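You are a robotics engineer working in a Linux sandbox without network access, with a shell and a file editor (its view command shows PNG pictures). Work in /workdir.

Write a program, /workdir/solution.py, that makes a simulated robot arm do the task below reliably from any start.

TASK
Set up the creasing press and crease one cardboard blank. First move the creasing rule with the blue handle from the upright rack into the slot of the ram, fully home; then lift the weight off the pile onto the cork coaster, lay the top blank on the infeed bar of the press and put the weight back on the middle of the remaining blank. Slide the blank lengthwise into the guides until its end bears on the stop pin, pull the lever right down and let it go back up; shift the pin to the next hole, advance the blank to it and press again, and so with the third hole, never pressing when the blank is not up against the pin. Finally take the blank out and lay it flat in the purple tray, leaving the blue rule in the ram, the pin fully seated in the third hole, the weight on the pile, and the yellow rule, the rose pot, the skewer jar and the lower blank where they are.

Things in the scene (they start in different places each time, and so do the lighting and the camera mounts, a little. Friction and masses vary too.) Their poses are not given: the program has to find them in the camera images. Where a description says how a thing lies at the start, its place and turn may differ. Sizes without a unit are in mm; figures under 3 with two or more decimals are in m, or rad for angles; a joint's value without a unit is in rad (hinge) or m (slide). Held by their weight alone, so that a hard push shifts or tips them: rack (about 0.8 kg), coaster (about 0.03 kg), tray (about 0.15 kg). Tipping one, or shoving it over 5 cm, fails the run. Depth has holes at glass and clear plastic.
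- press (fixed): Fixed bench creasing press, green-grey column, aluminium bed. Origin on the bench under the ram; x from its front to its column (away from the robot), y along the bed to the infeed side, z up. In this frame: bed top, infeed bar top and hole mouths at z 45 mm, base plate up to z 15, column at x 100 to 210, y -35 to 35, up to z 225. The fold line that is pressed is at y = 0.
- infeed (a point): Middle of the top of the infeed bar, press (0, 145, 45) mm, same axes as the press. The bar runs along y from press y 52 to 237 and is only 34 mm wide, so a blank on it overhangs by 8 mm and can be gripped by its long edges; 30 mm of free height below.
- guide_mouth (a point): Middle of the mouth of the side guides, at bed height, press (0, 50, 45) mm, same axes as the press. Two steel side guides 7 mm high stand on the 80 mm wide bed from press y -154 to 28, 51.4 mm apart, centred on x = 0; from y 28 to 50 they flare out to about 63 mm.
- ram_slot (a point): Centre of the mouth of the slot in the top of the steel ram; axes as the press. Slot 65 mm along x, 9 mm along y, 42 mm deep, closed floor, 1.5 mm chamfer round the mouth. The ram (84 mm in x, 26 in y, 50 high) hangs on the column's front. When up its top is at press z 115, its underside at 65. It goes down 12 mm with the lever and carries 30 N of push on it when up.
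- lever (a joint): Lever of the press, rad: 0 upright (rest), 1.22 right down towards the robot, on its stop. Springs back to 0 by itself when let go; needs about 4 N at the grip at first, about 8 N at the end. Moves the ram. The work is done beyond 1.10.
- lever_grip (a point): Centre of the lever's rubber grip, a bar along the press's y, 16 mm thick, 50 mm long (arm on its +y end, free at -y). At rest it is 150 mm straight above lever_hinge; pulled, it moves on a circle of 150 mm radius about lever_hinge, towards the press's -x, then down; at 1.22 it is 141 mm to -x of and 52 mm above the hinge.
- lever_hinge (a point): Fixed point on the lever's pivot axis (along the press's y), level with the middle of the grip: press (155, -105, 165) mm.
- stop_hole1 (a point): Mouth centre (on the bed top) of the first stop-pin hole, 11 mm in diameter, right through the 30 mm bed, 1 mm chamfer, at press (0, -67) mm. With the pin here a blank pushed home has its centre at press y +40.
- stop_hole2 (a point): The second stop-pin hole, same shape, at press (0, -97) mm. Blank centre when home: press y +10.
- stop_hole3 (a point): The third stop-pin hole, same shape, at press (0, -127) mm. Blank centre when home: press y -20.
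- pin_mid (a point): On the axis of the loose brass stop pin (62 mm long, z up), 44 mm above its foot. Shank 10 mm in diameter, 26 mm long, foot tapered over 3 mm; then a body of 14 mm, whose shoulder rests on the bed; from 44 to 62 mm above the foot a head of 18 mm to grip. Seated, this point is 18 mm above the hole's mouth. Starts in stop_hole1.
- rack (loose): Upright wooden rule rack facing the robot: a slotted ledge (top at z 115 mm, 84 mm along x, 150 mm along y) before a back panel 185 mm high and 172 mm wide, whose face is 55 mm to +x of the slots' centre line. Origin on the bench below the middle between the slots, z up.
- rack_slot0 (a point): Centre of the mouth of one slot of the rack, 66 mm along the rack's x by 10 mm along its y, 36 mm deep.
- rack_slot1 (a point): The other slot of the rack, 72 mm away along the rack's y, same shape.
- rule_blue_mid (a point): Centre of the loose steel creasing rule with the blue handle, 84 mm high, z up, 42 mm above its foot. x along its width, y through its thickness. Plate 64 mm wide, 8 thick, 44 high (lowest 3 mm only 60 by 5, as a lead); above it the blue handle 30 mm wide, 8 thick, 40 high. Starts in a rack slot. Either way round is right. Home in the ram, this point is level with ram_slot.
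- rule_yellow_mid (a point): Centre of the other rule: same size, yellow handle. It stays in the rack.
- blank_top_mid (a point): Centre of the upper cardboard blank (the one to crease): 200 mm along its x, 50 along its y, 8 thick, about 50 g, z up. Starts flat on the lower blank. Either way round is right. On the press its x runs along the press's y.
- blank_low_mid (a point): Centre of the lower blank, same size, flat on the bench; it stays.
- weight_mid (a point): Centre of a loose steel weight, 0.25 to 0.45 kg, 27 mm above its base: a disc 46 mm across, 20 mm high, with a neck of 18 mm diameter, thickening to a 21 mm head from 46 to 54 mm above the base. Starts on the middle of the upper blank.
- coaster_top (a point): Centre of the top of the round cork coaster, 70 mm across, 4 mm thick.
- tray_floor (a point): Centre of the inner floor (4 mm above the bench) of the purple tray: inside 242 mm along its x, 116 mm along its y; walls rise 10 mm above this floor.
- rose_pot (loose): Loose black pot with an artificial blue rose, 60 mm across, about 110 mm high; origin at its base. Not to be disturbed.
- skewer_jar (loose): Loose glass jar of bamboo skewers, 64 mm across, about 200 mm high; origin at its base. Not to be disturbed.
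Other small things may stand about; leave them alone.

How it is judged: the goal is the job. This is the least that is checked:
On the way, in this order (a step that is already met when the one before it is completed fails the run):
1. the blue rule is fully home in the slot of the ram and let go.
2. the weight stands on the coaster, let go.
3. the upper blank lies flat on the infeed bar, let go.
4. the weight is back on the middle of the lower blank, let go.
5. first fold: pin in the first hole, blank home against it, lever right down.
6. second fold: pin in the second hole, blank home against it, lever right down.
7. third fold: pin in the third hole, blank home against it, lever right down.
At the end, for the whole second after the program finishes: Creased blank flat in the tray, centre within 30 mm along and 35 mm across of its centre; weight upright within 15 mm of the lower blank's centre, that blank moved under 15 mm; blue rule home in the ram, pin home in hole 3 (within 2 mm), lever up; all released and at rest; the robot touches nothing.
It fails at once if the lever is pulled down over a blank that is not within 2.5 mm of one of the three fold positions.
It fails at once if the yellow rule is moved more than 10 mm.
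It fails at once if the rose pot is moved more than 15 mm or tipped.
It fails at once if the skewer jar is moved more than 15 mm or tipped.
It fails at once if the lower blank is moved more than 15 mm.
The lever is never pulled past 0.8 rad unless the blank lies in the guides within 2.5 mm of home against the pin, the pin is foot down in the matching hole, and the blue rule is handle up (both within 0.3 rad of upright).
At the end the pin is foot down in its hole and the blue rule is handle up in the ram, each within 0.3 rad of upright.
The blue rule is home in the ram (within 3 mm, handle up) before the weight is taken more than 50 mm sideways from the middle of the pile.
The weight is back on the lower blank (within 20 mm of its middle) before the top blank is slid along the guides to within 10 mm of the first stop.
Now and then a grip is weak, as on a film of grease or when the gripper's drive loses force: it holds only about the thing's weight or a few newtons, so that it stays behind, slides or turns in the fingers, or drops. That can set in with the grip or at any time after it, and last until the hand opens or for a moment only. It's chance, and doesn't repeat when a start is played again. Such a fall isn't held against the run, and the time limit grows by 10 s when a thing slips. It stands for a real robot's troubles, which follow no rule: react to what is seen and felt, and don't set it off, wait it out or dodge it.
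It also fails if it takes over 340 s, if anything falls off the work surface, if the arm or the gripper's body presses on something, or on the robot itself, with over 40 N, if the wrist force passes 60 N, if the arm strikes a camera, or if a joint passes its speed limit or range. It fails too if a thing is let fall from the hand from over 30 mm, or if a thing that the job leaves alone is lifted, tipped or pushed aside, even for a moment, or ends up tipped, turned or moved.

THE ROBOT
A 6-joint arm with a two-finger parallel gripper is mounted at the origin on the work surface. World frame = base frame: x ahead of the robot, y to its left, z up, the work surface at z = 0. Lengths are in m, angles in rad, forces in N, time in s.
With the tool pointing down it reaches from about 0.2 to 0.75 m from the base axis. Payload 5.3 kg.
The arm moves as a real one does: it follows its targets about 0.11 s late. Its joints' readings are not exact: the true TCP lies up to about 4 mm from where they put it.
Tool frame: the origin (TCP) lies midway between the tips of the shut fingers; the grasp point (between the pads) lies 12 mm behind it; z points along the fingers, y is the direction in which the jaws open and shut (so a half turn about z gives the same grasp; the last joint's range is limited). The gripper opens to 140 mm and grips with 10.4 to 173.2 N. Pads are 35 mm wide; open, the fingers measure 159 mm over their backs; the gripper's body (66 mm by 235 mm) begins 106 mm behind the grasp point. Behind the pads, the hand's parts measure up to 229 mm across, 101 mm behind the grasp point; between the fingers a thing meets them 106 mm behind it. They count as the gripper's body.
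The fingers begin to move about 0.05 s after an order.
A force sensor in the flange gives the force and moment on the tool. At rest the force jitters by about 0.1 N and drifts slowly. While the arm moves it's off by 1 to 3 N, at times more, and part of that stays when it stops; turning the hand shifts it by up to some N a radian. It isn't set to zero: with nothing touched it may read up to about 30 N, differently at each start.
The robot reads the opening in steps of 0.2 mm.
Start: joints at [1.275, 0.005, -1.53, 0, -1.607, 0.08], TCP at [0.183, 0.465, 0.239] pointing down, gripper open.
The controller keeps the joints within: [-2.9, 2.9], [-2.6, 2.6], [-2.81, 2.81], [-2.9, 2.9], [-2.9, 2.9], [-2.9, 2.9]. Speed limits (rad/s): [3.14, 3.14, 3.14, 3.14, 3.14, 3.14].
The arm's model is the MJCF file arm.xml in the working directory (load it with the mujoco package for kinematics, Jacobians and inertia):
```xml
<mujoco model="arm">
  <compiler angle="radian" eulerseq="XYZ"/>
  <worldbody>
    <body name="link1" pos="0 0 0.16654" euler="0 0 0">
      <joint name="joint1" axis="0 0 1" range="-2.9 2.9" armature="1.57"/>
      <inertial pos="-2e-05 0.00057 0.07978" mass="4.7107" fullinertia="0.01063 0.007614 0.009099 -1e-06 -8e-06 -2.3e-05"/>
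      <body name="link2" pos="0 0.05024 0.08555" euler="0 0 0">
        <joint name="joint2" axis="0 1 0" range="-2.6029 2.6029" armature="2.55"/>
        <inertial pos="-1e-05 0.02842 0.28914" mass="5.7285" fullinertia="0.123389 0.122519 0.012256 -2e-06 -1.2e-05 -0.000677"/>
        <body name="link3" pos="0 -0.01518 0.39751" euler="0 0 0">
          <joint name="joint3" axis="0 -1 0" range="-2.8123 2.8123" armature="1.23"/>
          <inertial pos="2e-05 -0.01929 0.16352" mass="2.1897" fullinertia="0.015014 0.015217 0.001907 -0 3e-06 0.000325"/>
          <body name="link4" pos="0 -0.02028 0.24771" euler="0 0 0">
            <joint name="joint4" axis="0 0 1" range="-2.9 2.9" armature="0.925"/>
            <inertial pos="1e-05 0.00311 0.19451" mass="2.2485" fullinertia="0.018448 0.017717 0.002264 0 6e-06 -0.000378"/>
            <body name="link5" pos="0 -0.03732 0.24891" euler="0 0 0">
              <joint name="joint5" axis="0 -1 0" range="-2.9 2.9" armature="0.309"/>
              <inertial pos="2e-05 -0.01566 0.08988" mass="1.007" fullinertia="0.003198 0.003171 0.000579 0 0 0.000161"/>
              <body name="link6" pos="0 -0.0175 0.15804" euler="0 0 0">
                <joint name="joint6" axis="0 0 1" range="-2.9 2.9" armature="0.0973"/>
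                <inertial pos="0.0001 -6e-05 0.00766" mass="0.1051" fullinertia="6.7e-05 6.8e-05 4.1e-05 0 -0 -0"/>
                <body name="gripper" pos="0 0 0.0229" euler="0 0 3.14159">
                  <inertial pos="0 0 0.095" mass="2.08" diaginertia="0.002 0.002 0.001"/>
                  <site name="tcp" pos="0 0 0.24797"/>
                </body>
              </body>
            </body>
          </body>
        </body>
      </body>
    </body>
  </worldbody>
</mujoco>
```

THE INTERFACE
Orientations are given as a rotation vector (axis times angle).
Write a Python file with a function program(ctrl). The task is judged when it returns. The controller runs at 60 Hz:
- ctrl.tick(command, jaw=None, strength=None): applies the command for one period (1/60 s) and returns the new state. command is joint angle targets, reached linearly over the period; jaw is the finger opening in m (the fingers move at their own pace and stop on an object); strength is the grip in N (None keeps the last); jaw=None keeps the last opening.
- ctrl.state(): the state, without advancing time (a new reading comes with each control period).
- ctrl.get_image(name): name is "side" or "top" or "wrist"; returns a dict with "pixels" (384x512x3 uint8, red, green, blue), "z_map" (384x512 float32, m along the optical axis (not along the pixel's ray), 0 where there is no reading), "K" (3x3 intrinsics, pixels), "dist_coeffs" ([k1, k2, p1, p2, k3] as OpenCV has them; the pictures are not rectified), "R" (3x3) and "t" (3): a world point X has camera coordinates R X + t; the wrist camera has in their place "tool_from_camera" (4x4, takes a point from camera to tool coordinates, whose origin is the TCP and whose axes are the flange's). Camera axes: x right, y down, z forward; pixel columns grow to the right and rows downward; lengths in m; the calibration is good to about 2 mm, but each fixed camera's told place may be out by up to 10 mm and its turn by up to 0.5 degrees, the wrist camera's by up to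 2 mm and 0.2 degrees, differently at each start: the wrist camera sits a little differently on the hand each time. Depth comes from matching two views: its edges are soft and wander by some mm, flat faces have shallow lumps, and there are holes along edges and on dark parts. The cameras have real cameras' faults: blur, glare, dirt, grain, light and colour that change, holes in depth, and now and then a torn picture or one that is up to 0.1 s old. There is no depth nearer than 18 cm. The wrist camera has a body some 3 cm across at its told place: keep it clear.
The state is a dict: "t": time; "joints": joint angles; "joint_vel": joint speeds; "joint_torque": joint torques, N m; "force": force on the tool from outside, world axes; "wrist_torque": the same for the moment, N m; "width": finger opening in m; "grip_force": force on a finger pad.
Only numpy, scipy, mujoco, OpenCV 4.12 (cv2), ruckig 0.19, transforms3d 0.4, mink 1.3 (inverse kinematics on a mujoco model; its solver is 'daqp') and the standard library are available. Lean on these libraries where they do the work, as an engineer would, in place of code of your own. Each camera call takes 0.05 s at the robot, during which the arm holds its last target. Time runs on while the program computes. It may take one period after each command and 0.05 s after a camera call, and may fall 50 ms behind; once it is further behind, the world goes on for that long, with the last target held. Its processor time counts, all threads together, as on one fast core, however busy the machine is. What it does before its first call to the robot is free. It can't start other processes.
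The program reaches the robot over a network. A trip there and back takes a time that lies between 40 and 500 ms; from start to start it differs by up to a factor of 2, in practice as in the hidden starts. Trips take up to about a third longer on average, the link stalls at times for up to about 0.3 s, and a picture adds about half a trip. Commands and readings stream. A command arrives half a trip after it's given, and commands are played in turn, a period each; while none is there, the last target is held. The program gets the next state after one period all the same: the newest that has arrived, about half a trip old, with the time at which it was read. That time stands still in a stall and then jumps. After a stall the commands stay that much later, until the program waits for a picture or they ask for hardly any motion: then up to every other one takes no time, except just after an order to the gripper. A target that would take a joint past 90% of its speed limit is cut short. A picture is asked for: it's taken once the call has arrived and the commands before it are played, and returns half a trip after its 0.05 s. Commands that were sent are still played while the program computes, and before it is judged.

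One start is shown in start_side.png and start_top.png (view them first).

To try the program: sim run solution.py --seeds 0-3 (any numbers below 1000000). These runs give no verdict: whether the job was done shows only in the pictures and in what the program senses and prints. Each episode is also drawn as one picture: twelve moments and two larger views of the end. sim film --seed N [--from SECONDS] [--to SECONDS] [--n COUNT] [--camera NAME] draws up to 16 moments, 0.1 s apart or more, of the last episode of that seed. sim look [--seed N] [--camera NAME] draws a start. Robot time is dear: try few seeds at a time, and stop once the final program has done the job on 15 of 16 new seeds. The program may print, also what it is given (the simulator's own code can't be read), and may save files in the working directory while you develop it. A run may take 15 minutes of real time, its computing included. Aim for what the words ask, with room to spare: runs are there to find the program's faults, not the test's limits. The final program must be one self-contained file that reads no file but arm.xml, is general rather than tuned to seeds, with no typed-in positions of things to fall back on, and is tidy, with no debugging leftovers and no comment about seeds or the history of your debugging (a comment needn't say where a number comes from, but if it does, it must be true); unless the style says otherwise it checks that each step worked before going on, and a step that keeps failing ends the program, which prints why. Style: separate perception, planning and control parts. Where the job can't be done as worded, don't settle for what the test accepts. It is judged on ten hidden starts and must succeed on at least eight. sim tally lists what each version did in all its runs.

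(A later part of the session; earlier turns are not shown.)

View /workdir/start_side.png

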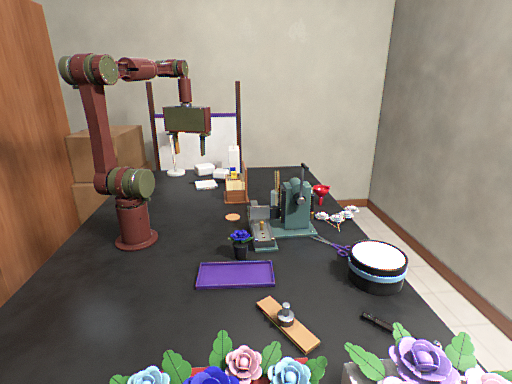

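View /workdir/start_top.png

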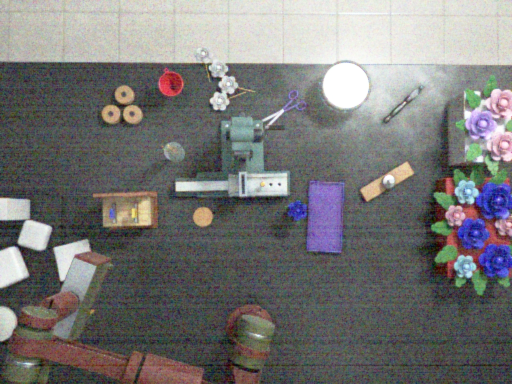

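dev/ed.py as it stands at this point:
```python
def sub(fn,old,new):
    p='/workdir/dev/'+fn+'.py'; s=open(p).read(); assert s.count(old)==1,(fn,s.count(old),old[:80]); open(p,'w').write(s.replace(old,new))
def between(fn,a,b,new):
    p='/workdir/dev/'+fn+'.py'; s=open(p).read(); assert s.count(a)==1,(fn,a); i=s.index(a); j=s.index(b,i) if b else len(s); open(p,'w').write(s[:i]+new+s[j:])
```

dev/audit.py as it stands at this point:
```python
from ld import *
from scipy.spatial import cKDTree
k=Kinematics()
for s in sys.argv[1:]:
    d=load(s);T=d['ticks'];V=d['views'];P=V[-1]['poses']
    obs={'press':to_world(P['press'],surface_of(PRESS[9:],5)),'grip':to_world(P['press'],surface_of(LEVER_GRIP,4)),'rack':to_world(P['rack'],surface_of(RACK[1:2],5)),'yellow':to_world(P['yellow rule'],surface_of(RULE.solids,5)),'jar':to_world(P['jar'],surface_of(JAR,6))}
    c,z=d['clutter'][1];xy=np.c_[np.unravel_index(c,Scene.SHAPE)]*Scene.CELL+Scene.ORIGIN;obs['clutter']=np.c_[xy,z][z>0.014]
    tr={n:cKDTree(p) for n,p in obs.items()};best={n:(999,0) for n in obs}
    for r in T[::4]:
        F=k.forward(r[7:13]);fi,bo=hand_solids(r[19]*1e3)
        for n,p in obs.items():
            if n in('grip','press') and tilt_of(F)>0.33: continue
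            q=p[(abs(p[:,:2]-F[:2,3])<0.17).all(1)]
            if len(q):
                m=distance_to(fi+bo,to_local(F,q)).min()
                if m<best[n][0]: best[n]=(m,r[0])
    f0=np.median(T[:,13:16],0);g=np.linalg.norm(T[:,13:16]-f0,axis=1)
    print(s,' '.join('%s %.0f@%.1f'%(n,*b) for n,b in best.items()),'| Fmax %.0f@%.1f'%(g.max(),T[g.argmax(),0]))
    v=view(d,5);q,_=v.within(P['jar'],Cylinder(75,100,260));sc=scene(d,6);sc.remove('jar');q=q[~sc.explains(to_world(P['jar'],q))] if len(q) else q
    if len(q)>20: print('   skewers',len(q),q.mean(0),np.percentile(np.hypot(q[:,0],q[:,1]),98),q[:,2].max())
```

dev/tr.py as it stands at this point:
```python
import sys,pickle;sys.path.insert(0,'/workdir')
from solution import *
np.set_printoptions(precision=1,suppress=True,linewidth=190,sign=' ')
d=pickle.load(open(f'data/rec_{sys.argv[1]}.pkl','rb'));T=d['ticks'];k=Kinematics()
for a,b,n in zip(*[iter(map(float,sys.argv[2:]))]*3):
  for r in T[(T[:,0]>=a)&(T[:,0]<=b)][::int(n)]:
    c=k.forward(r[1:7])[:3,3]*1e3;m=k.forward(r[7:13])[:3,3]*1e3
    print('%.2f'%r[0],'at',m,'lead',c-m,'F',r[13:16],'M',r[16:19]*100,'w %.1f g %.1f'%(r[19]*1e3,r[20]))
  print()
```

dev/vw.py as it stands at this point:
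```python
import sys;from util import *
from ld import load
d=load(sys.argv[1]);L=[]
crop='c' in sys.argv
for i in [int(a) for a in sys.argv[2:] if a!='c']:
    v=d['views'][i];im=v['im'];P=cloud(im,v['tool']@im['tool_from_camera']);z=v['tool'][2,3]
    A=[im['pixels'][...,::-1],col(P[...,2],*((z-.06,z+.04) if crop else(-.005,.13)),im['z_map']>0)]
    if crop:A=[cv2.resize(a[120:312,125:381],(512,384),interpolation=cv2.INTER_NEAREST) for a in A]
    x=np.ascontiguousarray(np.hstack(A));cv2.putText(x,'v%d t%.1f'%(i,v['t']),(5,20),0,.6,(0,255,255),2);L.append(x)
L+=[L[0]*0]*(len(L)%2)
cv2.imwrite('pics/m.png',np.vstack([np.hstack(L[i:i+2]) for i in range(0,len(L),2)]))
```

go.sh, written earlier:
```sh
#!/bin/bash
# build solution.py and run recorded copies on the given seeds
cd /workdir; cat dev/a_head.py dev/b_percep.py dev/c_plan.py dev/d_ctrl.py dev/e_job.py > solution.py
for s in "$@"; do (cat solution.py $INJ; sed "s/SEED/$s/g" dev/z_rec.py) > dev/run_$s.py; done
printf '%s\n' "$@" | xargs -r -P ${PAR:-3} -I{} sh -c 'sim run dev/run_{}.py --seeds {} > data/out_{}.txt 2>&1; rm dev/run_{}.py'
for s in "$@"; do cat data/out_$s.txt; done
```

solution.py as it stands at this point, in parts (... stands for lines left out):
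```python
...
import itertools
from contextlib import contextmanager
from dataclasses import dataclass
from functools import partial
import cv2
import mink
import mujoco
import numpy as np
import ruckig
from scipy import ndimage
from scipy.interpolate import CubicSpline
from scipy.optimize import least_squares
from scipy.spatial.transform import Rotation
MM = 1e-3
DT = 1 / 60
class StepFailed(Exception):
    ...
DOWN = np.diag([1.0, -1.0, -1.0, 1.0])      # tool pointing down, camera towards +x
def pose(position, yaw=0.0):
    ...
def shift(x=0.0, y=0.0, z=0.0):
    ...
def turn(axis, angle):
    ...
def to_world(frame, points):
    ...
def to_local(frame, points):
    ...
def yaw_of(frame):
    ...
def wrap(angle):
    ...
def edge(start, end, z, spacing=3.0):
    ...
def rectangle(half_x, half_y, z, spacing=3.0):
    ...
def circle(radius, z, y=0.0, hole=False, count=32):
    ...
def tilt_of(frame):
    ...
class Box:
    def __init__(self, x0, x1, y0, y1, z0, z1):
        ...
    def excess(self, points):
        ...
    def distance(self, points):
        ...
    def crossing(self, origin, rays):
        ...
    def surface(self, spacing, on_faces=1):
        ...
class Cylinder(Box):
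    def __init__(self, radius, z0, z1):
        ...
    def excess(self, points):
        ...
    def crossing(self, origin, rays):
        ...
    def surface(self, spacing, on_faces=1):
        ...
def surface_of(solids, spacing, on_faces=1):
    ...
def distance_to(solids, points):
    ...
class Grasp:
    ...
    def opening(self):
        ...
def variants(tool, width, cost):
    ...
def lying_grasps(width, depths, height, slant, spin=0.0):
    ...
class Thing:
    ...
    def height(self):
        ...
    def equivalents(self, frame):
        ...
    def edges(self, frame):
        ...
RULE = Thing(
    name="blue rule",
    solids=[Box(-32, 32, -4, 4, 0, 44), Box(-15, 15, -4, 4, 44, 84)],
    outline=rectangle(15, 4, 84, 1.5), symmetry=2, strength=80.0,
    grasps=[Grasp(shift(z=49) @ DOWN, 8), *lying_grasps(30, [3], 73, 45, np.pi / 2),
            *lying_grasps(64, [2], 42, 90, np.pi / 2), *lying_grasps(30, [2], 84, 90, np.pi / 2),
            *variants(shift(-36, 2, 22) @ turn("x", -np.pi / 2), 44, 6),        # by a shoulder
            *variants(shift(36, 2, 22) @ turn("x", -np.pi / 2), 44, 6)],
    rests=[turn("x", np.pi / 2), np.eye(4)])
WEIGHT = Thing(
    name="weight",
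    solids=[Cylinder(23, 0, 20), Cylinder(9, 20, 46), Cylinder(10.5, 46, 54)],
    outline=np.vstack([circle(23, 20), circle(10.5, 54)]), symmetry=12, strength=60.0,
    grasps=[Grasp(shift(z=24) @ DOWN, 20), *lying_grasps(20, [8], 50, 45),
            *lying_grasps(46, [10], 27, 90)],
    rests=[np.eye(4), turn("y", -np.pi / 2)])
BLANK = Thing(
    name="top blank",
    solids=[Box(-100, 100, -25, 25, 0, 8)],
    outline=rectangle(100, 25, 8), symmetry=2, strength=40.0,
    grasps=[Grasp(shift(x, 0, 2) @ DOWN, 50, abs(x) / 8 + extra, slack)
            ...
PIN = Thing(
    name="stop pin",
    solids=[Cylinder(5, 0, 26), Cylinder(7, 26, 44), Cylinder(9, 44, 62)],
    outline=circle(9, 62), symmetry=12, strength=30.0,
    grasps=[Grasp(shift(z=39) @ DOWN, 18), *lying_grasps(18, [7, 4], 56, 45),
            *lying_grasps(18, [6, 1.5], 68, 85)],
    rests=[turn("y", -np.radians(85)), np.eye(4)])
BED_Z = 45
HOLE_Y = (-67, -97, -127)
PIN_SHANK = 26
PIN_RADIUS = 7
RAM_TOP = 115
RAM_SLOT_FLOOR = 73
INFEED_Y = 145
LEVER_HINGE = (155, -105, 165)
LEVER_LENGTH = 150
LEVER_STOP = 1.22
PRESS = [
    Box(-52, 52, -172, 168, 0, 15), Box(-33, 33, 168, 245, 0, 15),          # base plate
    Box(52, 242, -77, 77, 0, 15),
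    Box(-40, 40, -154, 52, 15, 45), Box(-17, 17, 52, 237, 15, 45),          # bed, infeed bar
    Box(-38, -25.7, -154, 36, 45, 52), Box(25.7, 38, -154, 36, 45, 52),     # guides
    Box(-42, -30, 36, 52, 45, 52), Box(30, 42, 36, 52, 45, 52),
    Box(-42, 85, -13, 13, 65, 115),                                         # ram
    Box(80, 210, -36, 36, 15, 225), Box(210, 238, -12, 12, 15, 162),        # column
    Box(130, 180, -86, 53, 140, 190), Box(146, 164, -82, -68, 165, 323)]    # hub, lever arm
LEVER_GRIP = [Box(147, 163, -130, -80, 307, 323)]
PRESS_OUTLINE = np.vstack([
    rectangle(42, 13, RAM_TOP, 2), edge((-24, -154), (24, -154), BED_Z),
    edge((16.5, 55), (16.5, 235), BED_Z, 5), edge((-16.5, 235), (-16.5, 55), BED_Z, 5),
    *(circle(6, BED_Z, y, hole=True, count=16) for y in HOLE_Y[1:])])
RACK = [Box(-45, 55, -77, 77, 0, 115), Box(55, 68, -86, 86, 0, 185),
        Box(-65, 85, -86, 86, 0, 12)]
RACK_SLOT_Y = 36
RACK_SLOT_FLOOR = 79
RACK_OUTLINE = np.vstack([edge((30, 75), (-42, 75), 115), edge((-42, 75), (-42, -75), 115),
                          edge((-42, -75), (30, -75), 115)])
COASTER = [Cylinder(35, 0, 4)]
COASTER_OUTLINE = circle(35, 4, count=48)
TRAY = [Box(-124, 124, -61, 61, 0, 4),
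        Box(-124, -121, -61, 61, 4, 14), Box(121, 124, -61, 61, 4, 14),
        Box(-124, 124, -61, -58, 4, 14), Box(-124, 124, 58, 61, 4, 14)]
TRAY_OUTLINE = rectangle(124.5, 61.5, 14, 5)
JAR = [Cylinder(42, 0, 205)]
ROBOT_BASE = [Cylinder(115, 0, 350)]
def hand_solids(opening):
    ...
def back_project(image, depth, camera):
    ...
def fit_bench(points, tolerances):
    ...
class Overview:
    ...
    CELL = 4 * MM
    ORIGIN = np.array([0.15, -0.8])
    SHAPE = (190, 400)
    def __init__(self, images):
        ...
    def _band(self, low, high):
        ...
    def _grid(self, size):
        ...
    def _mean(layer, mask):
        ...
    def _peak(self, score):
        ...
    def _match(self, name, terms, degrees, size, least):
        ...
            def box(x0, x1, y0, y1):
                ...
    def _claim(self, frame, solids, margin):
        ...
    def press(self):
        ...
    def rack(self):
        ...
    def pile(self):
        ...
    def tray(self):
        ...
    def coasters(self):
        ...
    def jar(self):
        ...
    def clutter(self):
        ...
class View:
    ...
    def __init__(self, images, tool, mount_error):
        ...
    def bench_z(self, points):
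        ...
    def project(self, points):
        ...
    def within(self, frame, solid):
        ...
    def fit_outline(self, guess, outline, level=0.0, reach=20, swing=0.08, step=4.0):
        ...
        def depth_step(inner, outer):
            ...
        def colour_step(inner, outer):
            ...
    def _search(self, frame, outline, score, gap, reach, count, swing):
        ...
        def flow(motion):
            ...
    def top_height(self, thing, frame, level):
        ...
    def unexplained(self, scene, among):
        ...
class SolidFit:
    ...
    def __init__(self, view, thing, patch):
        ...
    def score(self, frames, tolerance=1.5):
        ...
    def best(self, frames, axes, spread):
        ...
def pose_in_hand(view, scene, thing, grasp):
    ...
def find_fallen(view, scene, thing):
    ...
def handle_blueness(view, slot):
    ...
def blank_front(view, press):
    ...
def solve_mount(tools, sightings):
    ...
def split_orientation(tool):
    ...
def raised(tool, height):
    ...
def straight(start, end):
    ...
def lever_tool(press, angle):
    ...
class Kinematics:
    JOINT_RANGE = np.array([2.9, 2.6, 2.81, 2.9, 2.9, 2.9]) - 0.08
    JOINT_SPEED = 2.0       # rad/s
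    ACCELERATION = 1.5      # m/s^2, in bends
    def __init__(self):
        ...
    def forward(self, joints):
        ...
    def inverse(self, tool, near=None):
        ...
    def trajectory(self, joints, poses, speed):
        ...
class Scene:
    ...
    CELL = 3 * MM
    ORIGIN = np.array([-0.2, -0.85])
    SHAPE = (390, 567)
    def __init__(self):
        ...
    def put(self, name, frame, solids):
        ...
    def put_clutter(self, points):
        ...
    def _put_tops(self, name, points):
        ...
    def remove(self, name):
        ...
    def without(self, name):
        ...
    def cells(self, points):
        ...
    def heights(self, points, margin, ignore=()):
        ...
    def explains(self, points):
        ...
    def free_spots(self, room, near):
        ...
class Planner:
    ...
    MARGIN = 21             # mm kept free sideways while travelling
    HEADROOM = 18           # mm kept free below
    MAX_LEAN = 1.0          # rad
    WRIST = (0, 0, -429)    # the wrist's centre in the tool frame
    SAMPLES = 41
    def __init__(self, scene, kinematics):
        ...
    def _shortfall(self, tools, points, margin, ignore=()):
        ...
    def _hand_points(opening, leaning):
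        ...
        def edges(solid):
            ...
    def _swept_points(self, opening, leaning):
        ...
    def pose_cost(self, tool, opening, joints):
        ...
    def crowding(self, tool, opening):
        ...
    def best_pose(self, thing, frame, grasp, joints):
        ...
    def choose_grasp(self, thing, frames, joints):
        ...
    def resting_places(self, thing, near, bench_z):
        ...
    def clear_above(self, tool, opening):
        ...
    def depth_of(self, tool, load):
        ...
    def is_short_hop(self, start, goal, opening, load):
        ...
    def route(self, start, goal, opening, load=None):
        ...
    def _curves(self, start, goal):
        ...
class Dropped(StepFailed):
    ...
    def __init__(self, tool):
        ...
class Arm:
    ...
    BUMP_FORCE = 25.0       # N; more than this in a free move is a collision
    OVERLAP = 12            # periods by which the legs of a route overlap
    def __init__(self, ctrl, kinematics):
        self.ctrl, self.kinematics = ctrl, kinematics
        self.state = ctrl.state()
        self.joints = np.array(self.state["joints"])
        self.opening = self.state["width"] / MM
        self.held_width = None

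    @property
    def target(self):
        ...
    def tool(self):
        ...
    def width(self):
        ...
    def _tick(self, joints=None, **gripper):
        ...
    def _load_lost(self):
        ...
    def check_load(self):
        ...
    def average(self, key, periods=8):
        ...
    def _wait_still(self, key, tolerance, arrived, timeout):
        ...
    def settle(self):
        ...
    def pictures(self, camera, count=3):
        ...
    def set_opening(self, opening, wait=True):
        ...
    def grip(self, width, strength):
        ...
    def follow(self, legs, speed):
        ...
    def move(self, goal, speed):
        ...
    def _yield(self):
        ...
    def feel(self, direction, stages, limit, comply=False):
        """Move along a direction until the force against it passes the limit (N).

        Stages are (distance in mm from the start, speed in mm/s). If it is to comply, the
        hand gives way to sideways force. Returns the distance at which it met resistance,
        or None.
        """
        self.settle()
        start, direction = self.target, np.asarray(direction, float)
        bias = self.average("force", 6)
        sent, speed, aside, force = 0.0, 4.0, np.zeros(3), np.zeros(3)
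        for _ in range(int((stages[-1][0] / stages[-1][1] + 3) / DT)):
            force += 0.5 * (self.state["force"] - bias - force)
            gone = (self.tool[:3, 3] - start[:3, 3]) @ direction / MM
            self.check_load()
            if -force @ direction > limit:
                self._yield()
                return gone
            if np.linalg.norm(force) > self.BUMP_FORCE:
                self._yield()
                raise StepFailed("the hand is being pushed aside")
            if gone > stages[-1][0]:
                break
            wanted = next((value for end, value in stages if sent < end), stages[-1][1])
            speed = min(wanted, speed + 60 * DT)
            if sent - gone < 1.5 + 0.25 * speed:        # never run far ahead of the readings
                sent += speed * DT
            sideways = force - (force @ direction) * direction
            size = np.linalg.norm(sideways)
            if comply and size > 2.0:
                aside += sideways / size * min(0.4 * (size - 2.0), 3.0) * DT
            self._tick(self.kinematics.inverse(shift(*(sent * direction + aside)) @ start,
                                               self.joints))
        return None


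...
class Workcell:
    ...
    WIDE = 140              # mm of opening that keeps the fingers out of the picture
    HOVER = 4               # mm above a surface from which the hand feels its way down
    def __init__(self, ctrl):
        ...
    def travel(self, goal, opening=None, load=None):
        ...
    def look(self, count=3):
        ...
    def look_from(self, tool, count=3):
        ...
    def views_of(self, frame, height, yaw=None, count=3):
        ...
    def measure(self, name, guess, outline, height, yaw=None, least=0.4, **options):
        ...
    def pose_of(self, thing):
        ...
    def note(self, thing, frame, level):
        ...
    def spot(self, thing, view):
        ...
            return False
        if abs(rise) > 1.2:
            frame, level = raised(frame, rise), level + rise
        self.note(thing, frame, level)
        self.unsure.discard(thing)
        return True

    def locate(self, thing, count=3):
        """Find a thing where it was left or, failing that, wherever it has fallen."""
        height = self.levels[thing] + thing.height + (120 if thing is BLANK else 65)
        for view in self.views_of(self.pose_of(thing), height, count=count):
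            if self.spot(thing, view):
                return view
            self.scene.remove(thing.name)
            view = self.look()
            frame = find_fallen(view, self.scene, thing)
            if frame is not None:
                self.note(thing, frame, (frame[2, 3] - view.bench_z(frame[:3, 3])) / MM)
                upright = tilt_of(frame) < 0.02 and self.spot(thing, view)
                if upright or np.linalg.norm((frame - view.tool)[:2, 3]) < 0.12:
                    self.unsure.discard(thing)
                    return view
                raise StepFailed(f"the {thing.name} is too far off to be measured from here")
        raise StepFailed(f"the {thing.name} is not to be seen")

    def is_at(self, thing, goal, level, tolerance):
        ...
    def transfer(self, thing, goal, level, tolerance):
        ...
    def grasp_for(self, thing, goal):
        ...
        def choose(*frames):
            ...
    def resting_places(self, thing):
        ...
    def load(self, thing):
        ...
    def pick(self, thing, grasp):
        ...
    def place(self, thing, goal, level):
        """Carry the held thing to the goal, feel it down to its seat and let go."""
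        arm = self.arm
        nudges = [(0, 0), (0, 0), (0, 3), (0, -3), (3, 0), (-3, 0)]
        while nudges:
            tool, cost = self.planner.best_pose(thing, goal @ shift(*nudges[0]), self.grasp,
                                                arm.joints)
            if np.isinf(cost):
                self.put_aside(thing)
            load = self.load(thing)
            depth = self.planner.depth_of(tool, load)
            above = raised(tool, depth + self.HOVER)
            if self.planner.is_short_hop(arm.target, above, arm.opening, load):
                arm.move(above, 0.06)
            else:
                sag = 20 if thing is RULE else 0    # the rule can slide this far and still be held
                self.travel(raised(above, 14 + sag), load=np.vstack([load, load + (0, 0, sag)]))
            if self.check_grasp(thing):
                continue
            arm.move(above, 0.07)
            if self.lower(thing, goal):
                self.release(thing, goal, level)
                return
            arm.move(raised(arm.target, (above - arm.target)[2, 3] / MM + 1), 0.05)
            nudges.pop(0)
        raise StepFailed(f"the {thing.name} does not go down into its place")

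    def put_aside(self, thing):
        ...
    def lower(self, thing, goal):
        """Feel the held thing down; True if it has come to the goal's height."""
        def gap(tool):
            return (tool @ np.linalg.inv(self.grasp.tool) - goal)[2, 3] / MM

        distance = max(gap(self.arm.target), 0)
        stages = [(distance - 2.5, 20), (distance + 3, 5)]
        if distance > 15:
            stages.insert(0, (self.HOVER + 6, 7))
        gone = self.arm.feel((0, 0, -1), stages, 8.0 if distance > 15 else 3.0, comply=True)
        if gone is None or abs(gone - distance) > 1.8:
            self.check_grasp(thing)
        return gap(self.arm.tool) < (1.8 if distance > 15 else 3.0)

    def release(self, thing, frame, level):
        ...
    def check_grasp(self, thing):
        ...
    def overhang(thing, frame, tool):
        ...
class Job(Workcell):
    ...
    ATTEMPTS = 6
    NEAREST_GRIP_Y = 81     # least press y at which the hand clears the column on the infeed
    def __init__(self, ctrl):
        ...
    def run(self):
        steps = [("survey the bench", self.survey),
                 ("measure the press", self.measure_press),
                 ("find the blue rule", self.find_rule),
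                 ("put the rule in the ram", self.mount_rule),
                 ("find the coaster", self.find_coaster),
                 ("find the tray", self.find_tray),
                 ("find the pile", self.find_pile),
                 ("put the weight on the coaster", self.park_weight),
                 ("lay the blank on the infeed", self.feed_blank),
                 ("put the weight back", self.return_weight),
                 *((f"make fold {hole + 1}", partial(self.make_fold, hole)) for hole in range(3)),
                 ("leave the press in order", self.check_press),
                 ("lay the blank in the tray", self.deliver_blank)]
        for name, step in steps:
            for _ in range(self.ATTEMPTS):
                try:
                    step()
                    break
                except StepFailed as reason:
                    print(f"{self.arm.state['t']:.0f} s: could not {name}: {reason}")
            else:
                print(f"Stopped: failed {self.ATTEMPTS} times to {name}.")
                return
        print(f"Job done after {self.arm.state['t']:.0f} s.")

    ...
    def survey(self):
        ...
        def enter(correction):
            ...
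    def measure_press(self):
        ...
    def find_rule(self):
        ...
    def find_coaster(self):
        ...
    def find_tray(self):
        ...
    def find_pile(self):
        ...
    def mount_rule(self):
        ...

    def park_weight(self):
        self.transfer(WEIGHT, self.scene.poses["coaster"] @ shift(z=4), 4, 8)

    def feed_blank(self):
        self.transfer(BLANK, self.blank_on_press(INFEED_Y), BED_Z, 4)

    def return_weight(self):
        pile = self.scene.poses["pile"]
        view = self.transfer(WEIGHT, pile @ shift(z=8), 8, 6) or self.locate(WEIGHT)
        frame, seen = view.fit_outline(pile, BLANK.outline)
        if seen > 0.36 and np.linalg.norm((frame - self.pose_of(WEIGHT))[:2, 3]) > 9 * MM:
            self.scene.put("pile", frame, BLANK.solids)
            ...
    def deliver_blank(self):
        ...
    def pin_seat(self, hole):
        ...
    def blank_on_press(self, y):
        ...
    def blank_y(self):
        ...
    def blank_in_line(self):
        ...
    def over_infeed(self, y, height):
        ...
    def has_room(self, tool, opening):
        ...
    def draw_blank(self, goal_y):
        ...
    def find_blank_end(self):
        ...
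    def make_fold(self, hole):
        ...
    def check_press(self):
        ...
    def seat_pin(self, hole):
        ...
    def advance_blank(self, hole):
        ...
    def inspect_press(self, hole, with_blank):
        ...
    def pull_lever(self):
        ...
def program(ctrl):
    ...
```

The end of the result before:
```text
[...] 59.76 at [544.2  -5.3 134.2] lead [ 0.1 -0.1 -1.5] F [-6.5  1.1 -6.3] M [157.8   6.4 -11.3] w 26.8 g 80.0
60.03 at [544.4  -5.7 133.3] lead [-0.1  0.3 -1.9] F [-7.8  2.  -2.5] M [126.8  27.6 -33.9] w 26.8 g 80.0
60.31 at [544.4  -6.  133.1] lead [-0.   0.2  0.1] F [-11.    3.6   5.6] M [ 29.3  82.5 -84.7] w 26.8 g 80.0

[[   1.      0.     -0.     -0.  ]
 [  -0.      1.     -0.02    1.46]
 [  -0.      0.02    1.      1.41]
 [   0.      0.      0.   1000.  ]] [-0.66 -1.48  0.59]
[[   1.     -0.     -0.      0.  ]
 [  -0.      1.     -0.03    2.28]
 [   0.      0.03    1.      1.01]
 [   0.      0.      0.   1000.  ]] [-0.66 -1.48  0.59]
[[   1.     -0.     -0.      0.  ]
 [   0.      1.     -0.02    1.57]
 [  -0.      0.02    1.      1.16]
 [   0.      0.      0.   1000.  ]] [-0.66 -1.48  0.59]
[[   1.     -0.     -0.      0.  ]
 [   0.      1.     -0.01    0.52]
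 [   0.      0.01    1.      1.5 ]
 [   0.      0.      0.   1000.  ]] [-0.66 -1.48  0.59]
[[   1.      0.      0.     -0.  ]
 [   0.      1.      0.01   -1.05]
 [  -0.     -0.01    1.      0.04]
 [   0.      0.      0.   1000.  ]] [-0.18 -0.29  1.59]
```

```bash
cd /workdir; cat > dev/e3.py <<'E'
from ed import *
sub('d_ctrl','''            if -force @ direction > limit:
                self._yield()
''','''            if -force @ direction > limit:
                self._yield()
                self.reaction = self.average("force", 5) - bias
''')
sub('d_ctrl','''        self.held_width = None

    @property''','''        self.held_width = None
        self.reaction = np.zeros(3)     # force at the last contact that was felt for

    @property''')
between('e_job','''        nudges = [(0, 0)''','''            if np.isinf(cost)''','''        nudge, probes = np.zeros(2), [(0, 3), (0, -3), (3, 0), (-3, 0)]
        for _ in range(8):
            tool, cost = self.planner.best_pose(thing, shift(*nudge) @ goal, self.grasp, arm.joints)
''')
sub('e_job','''            nudges.pop(0)
''','''            # A chamfer pushes towards the opening; a flat face tells nothing, so probe around.
            sideways = arm.reaction[:2]
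            if np.linalg.norm(sideways) > 1.2 and np.linalg.norm(nudge) < 5:
                nudge = nudge + 1.3 * sideways / np.linalg.norm(sideways)
            else:
                probes.append(probes.pop(0))
                nudge = np.array(probes[-1], float)
''')
sub('e_job','(self.HOVER + 6, 7)','(self.HOVER + 8, 7)')
between('e_job','''    def locate(''','''    def is_at''','''    def locate(self, thing, count=3, may_approach=True):
        """Find a thing where it was left or, failing that, wherever it has fallen."""
        height = max(self.levels[thing] + thing.height + (120 if thing is BLANK else 65), 120)
        middle = self.pose_of(thing) @ shift(z=thing.height / 2)
        for view in self.views_of(middle, height, count=count):
            if self.spot(thing, view):
                return view
            self.scene.remove(thing.name)
            view = self.look()
            frame = find_fallen(view, self.scene, thing)
            if frame is not None:
                self.note(thing, frame, (frame[2, 3] - view.bench_z(frame[:3, 3])) / MM)
                if tilt_of(frame) < 0.02 and self.spot(thing, view):
                    return view
                x, y, _ = to_local(view.tool, to_world(frame, (0, 0, thing.height / 2)))
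                if may_approach and np.hypot(x - 20, y) > 70:
                    return self.locate(thing, 1, may_approach=False)
                self.unsure.discard(thing)
                return view
        raise StepFailed(f"the {thing.name} is not to be seen")

''')
E
python dev/e3.py
cat > data/plan.txt <<'E'
{10:dict(drops=[('weight',1,0.4),('weight',2,0.5),('weight',4,0.9)],stop='make_fold',wide=0.03),
 7:dict(drops=[('blue rule',1,0.3),('weight',1,0.15),('top blank',1,0.9)],stop='return_weight',wide=0.03),
 12:dict(drops=[]),13:dict(drops=[])}
E
time INJ=dev/inj.py PAR=4 dev/go.sh 10 7 12 13; python dev/audit.py 10 7 12 13 6
```

```text
seed 10: ran (107.48 s, 6.42 s of it while the program computed)
  peaks (forces smoothed over 0.04 s; joint_speed as a share of its limit): {'wrist_N': 18.27, 'joint_speed': 0.64}
  printed:
    INJECT 56.1 [ 286. -199.   46.]
    60 s: the weight has moved 22 mm in the hand
    INJECT 89.1 [ 288. -187.   44.]
    91 s: could not put the weight back: the load slipped out of the fingers
    test over
seed 10 drawn, picture: /workdir/pics/film_36_10.png
1 run
seed 7: ran (117.82 s, 30.02 s of it while the program computed)
  peaks (forces smoothed over 0.04 s; joint_speed as a share of its limit): {'wrist_N': 14.8, 'joint_speed': 0.66}
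  printed:
    INJECT 30.9 [448. 222. 163.]
    32 s: could not put the rule in the ram: the load slipped out of the fingers
    46 s: the blue rule has moved 3 mm in the hand
    INJECT 78.1 [ 546. -174.  120.]
    80 s: could not put the weight on the coaster: the load slipped out of the fingers
    86 s: could not put the weight on the coaster: there is no room to grip the weight
    92 s: could not put the weight on the coaster: there is no room to grip the weight
    98 s: could not put the weight on the coaster: there is no room to grip the weight
    106 s: could not put the weight on the coaster: there is no room to grip the weight
    112 s: could not put the weight on the coaster: there is no room to grip the weight
    Stopped: failed 6 times to put the weight on the coaster.
seed 7 drawn, picture: /workdir/pics/film_35_7.png
1 run
seed 12: ran (219.41 s, 4.67 s of it while the program computed)
  peaks (forces smoothed over 0.04 s; joint_speed as a share of its limit): {'wrist_N': 19.52, 'joint_speed': 0.63}
  printed:
    83 s: the top blank has moved 4 mm in the hand
    Job done after 218 s.
seed 12 drawn, picture: /workdir/pics/film_37_12.png
1 run
seed 13: ran (234.42 s, 4.38 s of it while the program computed)
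  peaks (forces smoothed over 0.04 s; joint_speed as a share of its limit): {'wrist_N': 26.42, 'joint_speed': 0.65}
  printed:
    23 s: could not find the blue rule: the hand ran into something
    Job done after 233 s.
seed 13 drawn, picture: /workdir/pics/film_34_13.png
1 run
10 press 7@40.7 grip 26@47.4 rack 25@23.6 yellow 47@27.4 jar 63@23.4 clutter 54@68.7 | Fmax 20@57.4
7 press 11@18.2 grip 19@69.5 rack 24@23.3 yellow 47@26.7 jar 32@23.1 clutter 38@110.7 | Fmax 16@61.4
12 press 7@42.3 grip 24@193.2 rack 35@24.4 yellow 47@28.0 jar 36@24.0 clutter 18@215.0 | Fmax 24@190.4
13 press 7@43.2 grip 15@106.2 rack 20@208.8 yellow 47@29.0 jar 24@25.5 clutter 25@230.2 | Fmax 27@23.0
6 press 3@41.8 grip 22@49.2 rack 29@24.3 yellow 47@27.8 jar 16@212.1 clutter 30@75.3 | Fmax 22@168.2

real	7m11.164s
user	0m0.247s
sys	0m0.063s
```

```bash
cd /workdir; F='choose_grasp.*None|top_height|fit_outline'; awk -F- '$1>40 && $1<87' data/ev_7.txt | grep -E "feel|fallen|grasp.*\.$" | cut -c1-170 | head -12; echo; awk -F- '$1>55' data/ev_10.txt | grep -E "feel|fallen|hand|grip" | cut -c1-170; grep -E "hand.*\[|choose.*blank" data/ev_12.txt;  python dev/tr.py 13 21.2 23.6 6;python dev/tr.py 12 189.5 191.2 8; sim film --seed 7 --from 76 --to 84 --n 6 --camera wrist; python dev/vw.py 7 $(awk -F- '$1>80' data/ev_7.txt | grep fallen | head -1 | grep -o 'v[0-9]*' | head -1| tr -d v)
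```

View /workdir/pics/m.png

```text
  47.9-  49.8 v13 cpu0.14 feel((0 0 -1) ((12 7) (43.50 20) (49.00 5)) 8.00) -> 7.92
  51.7-  54.0 v15 cpu0.18 feel((0 0 -1) ((12 7) (43.50 20) (49.00 5)) 8.00) -> 8.35
  56.0-  61.2 v17 cpu0.41 feel((0 0 -1) ((12 7) (43.50 20) (49.00 5)) 8.00) -> 46.87
  73.7-  73.7 v21 cpu0.08 choose_grasp(weight ([594.7 -245.1 17.2 y11.3 t0.0] [388.7 261.6 4.8 y0.0 t0.0]) .) -> .
  82.5-  82.5 v23 cpu1.67 find_fallen(. . weight) -> [330.7 -105.6 27.9 y-27.8 t70.5]
  85.9-  85.9 v25 cpu1.56 find_fallen(. . weight) -> [330.8 -105.7 27.6 y-27.1 t71.4]
  85.9-  85.9 v25 cpu0.01 choose_grasp(weight ([330.8 -105.7 27.6 y-27.1 t71.4]) .) -> .
  85.9-  85.9 v25 cpu0.06 choose_grasp(weight ([283.8 -204.8 0.6 y0.0 t0.0] [388.7 261.6 4.8 y0.0 t0.0]) .) -> .
  85.9-  85.9 v25 cpu0.07 choose_grasp(weight ([283.8 -204.8 0.6 y30.0 t0.0] [388.7 261.6 4.8 y0.0 t0.0]) .) -> .
  85.9-  85.9 v25 cpu0.07 choose_grasp(weight ([283.8 -204.8 0.6 y60.0 t0.0] [388.7 261.6 4.8 y0.0 t0.0]) .) -> .
  85.9-  85.9 v25 cpu0.06 choose_grasp(weight ([283.8 -204.8 0.6 y90.0 t0.0] [388.7 261.6 4.8 y0.0 t0.0]) .) -> .
  85.9-  85.9 v25 cpu0.04 choose_grasp(weight ([283.8 -204.8 0.6 y120.0 t0.0] [388.7 261.6 4.8 y0.0 t0.0]) .) -> .

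  57.9-  57.9 v12 cpu1.47 pose_in_hand(. . weight .) -> [425.8 96.2 6.0 y-0.2 t0.7]
  59.6-  59.6 v13 cpu1.45 pose_in_hand(. . weight .) -> [425.8 96.2 6.0 y-0.2 t0.6]
  62.5-  62.5 v14 cpu0.04 pose_in_hand(. . weight .) -> None
  63.2-  64.3 v14 cpu0.07 feel((0 0 -1) ((1.50 20) (7.00 5)) 3.00) -> 2.78
  72.8-  73.2 v16 cpu0.01 grip(50 40.00) -> True
  78.4-  78.4 v17 cpu0.07 pose_in_hand(. . top blank .) -> None
  79.1-  80.6 v17 cpu0.10 feel((0 0 -1) ((1.50 20) (7.00 5)) 3.00) -> 3.86
  86.4-  86.8 v18 cpu0.01 grip(20 60.00) -> True
  93.9-  93.9 v20 cpu1.65 find_fallen(. . weight) -> [332.2 -372.6 1.5 y-26.5 t0.0]
  97.3-  97.7 v20 cpu0.01 grip(20 60.00) -> True
 100.9- 100.9 v21 cpu0.03 pose_in_hand(. . weight .) -> None
 101.5- 102.8 v21 cpu0.08 feel((0 0 -1) ((1.50 20) (7.00 5)) 3.00) -> 3.35
  69.9-  69.9 v14 cpu0.03 choose_grasp(top blank ([420.0 -519.7 9.2 y-58.3 t0.0] [550.4 123.8 45.9 y86.7 t0.0]) .) -> .
  82.0-  82.0 v16 cpu0.49 pose_in_hand(. . top blank .) -> [550.4 123.7 46.0 y86.7 t0.0]
  82.8-  82.8 v17 cpu0.47 pose_in_hand(. . top blank .) -> [550.4 124.0 46.0 y86.7 t0.0]
 204.9- 204.9 v32 cpu0.05 choose_grasp(top blank ([550.0 113.6 45.8 y86.6 t0.0] [401.7 -287.9 4.8 y2.7 t0.0]) .) -> .
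21.21 at [ 455.4   74.7   50.7] lead [ 0.1 -0.3 -1.1] F [  4.6  16.3   4.6] M [ 13.5  -1.  -10. ] w 11.9 g 0.0
21.31 at [ 455.4   74.7   50.3] lead [ 0.1 -0.3 -1.1] F [  4.5  16.1   4.8] M [14.4 -1.2 -9.9] w 11.9 g 0.0
21.39 at [ 455.4   74.7   49.9] lead [ 0.1 -0.3 -1.2] F [  4.2  16.    5.3] M [ 14.   -1.8 -10.5] w 11.9 g 0.0
21.49 at [ 455.4   74.7   49.4] lead [ 0.1 -0.3 -1.2] F [  4.5  15.8   4.7] M [ 14.6  -2.4 -10.6] w 11.9 g 0.0
21.51 at [ 455.4   74.7   49.3] lead [ 0.  -0.3 -1.6] F [  4.5  16.    4.7] M [ 14.6  -2.  -11.5] w 11.9 g 0.0
21.51 at [ 455.4   74.7   49.3] lead [ 0.  -0.3 -2.1] F [  4.5  16.    4.7] M [ 14.6  -2.  -11.5] w 11.9 g 0.0
21.80 at [ 455.4   74.7   48.3] lead [ 0.1 -0.3 -1.6] F [  4.   16.3   5. ] M [ 14.2  -0.7 -10.9] w 11.9 g 0.0
21.90 at [ 455.4   74.7   48.3] lead [ 0.1 -0.2 -2.1] F [  4.1  15.9   4.7] M [ 13.6   0.1 -10.6] w 11.9 g 0.0
21.99 at [ 455.7   74.8   48.3] lead [-0.3 -0.3 -2.6] F [  4.3  16.2   5.1] M [ 14.4  -1.3 -10.7] w 11.9 g 0.0
22.10 at [ 455.4   74.7   47.5] lead [ 0.  -0.3 -2.3] F [  4.6  15.9   4.7] M [ 13.7  -0.3 -11.4] w 11.9 g 0.0
22.18 at [ 455.3   74.7   46.9] lead [ 0.2 -0.2 -2.2] F [  4.8  16.    4.5] M [ 13.9  -1.1 -12.3] w 11.9 g 0.0
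22.31 at [ 455.3   74.7   46.3] lead [ 0.2 -0.2 -2.1] F [  4.4  16.3   4.9] M [ 13.8  -0.5 -10.3] w 11.9 g 0.0
22.41 at [ 455.4   74.7   45.8] lead [ 0.1 -0.3 -2.1] F [  4.5  16.2   4.9] M [ 14.1  -1.3 -10.4] w 11.9 g 0.0
22.50 at [ 455.4   74.7   45.7] lead [-0. -0. -0.] F [  3.2  15.9   9.5] M [ 15.7  25.4 -10.4] w 11.9 g 2.3
22.61 at [ 455.4   74.7   45.7] lead [-0. -0.  0.] F [-0.1 15.8 17.9] M [  9.7 104.  -11.7] w 11.9 g 6.4
22.70 at [ 455.4   74.7   45.7] lead [-0.1 -0.   0.6] F [-1.5 15.6 22.6] M [  5.9 145.7 -11.8] w 11.9 g 8.8
22.80 at [ 455.4   74.7   45.6] lead [-0.  -0.   3.3] F [-3.6 15.6 27.4] M [  2.7 189.4 -12.2] w 11.9 g 11.2
22.91 at [ 455.4   74.7   45.6] lead [ 0.  -0.1  7.8] F [-4.2 15.3 29.8] M [  1.4 209.3 -12.5] w 11.9 g 12.5
22.98 at [ 455.4   74.7   45.6] lead [ 0.  -0.2 12. ] F [-4.2 15.6 30.1] M [  0.9 209.7 -12.7] w 11.9 g 12.5
23.07 at [ 455.4   74.7   45.6] lead [ 0.1 -0.2 14.2] F [-3.9 15.6 29.8] M [  2.1 210.9 -12.7] w 11.9 g 12.5
23.07 at [ 455.4   74.7   45.6] lead [ 0.1 -0.2 14.5] F [-3.9 15.6 29.8] M [  2.1 210.9 -12.7] w 11.9 g 12.5
23.29 at [ 453.4   74.2   46.3] lead [ 1.8  0.4 -0.6] F [  3.8  15.5   3.2] M [ 11.7   0.6 -10.8] w 11.9 g 0.0
23.40 at [ 452.7   74.    51.1] lead [ 2.5  0.6 -3.5] F [  4.   16.1   3.4] M [12.4 -0.4 -9.1] w 11.9 g 0.0
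23.50 at [ 453.9   74.3   55.4] lead [ 1.3  0.3  1.9] F [  4.   15.8   5.1] M [13.4 -1.2 -9.6] w 11.9 g 0.0
23.60 at [ 455.3   74.7   54.2] lead [-0.2 -0.  21.8] F [  3.8  15.9   4.4] M [ 15.5  -5.3 -10.6] w 11.9 g 0.0

189.50 at [ 560.9 -127.2  202.2] lead [-3.5 -2.9 -2.3] F [  7.   10.9  10.2] M [-41.2 -44.8  13. ] w 19.2 g 4.4
189.62 at [ 560.9 -127.3  202.1] lead [-0.  0.  0.] F [  7.   11.3  11.6] M [-36.3 -75.3  17.7] w 19.2 g 5.0
189.77 at [ 561.1 -127.3  202. ] lead [-0.1  0.   0.1] F [  6.7  10.    8.4] M [-45.5  -9.8   9.1] w 19.2 g 3.7
189.90 at [ 561.4 -127.1  202.2] lead [-0.5 -0.1 -0.1] F [ 6.4  8.5  6.6] M [-76.9  29.7 -23.2] w 19.0 g 3.0
190.03 at [ 561.4 -127.1  202.3] lead [-0.6 -0.6  0.7] F [ 6.   8.6  6.8] M [-74.9  30.6 -20.3] w 19.0 g 3.0
190.17 at [ 561.4 -127.2  202.3] lead [-1.1 -2.6  4.5] F [ 5.9  8.8  6.7] M [-75.5  30.9 -20.8] w 19.0 g 3.0
190.30 at [ 561.8 -127.2  203.1] lead [ 0.2 -3.2  9.3] F [  6.   11.1   5.4] M [-36.6  46.2  15.4] w 19.0 g 2.9
190.43 at [ 564.2 -127.3  208.9] lead [ 4.3 -3.5 17.4] F [24.8 10.  -4.4] M [ -57.8 -139.8   10.9] w 19.2 g 6.7
190.56 at [ 566.7 -127.4  216.3] lead [15.1 -4.1 30.5] F [17.6 11.2 -3.1] M [-40.6 -51.4  33.1] w 19.2 g 5.2
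190.69 at [ 575.1 -127.9  232.4] lead [24.9 -4.6 33.8] F [13.4  9.6 -2.4] M [-43.3  14.   27.2] w 19.2 g 3.6
190.83 at [ 591.4 -129.   253.9] lead [30.  -4.8 27.9] F [12.2 10.9 -0.9] M [-52.6  43.3  18.4] w 19.0 g 2.5
190.97 at [ 611.  -130.1  271.5] lead [34.5 -5.1 21.8] F [10.5 11.1 -1.6] M [-59.1  63.4  14.4] w 19.0 g 1.9
191.05 at [ 624.8 -130.9  280.6] lead [45.3 -5.7 19.2] F [ 9.7 10.1 -2. ] M [-59.3  73.1  16.2] w 19.0 g 1.6

picture: /workdir/pics/part_3_7.png
```

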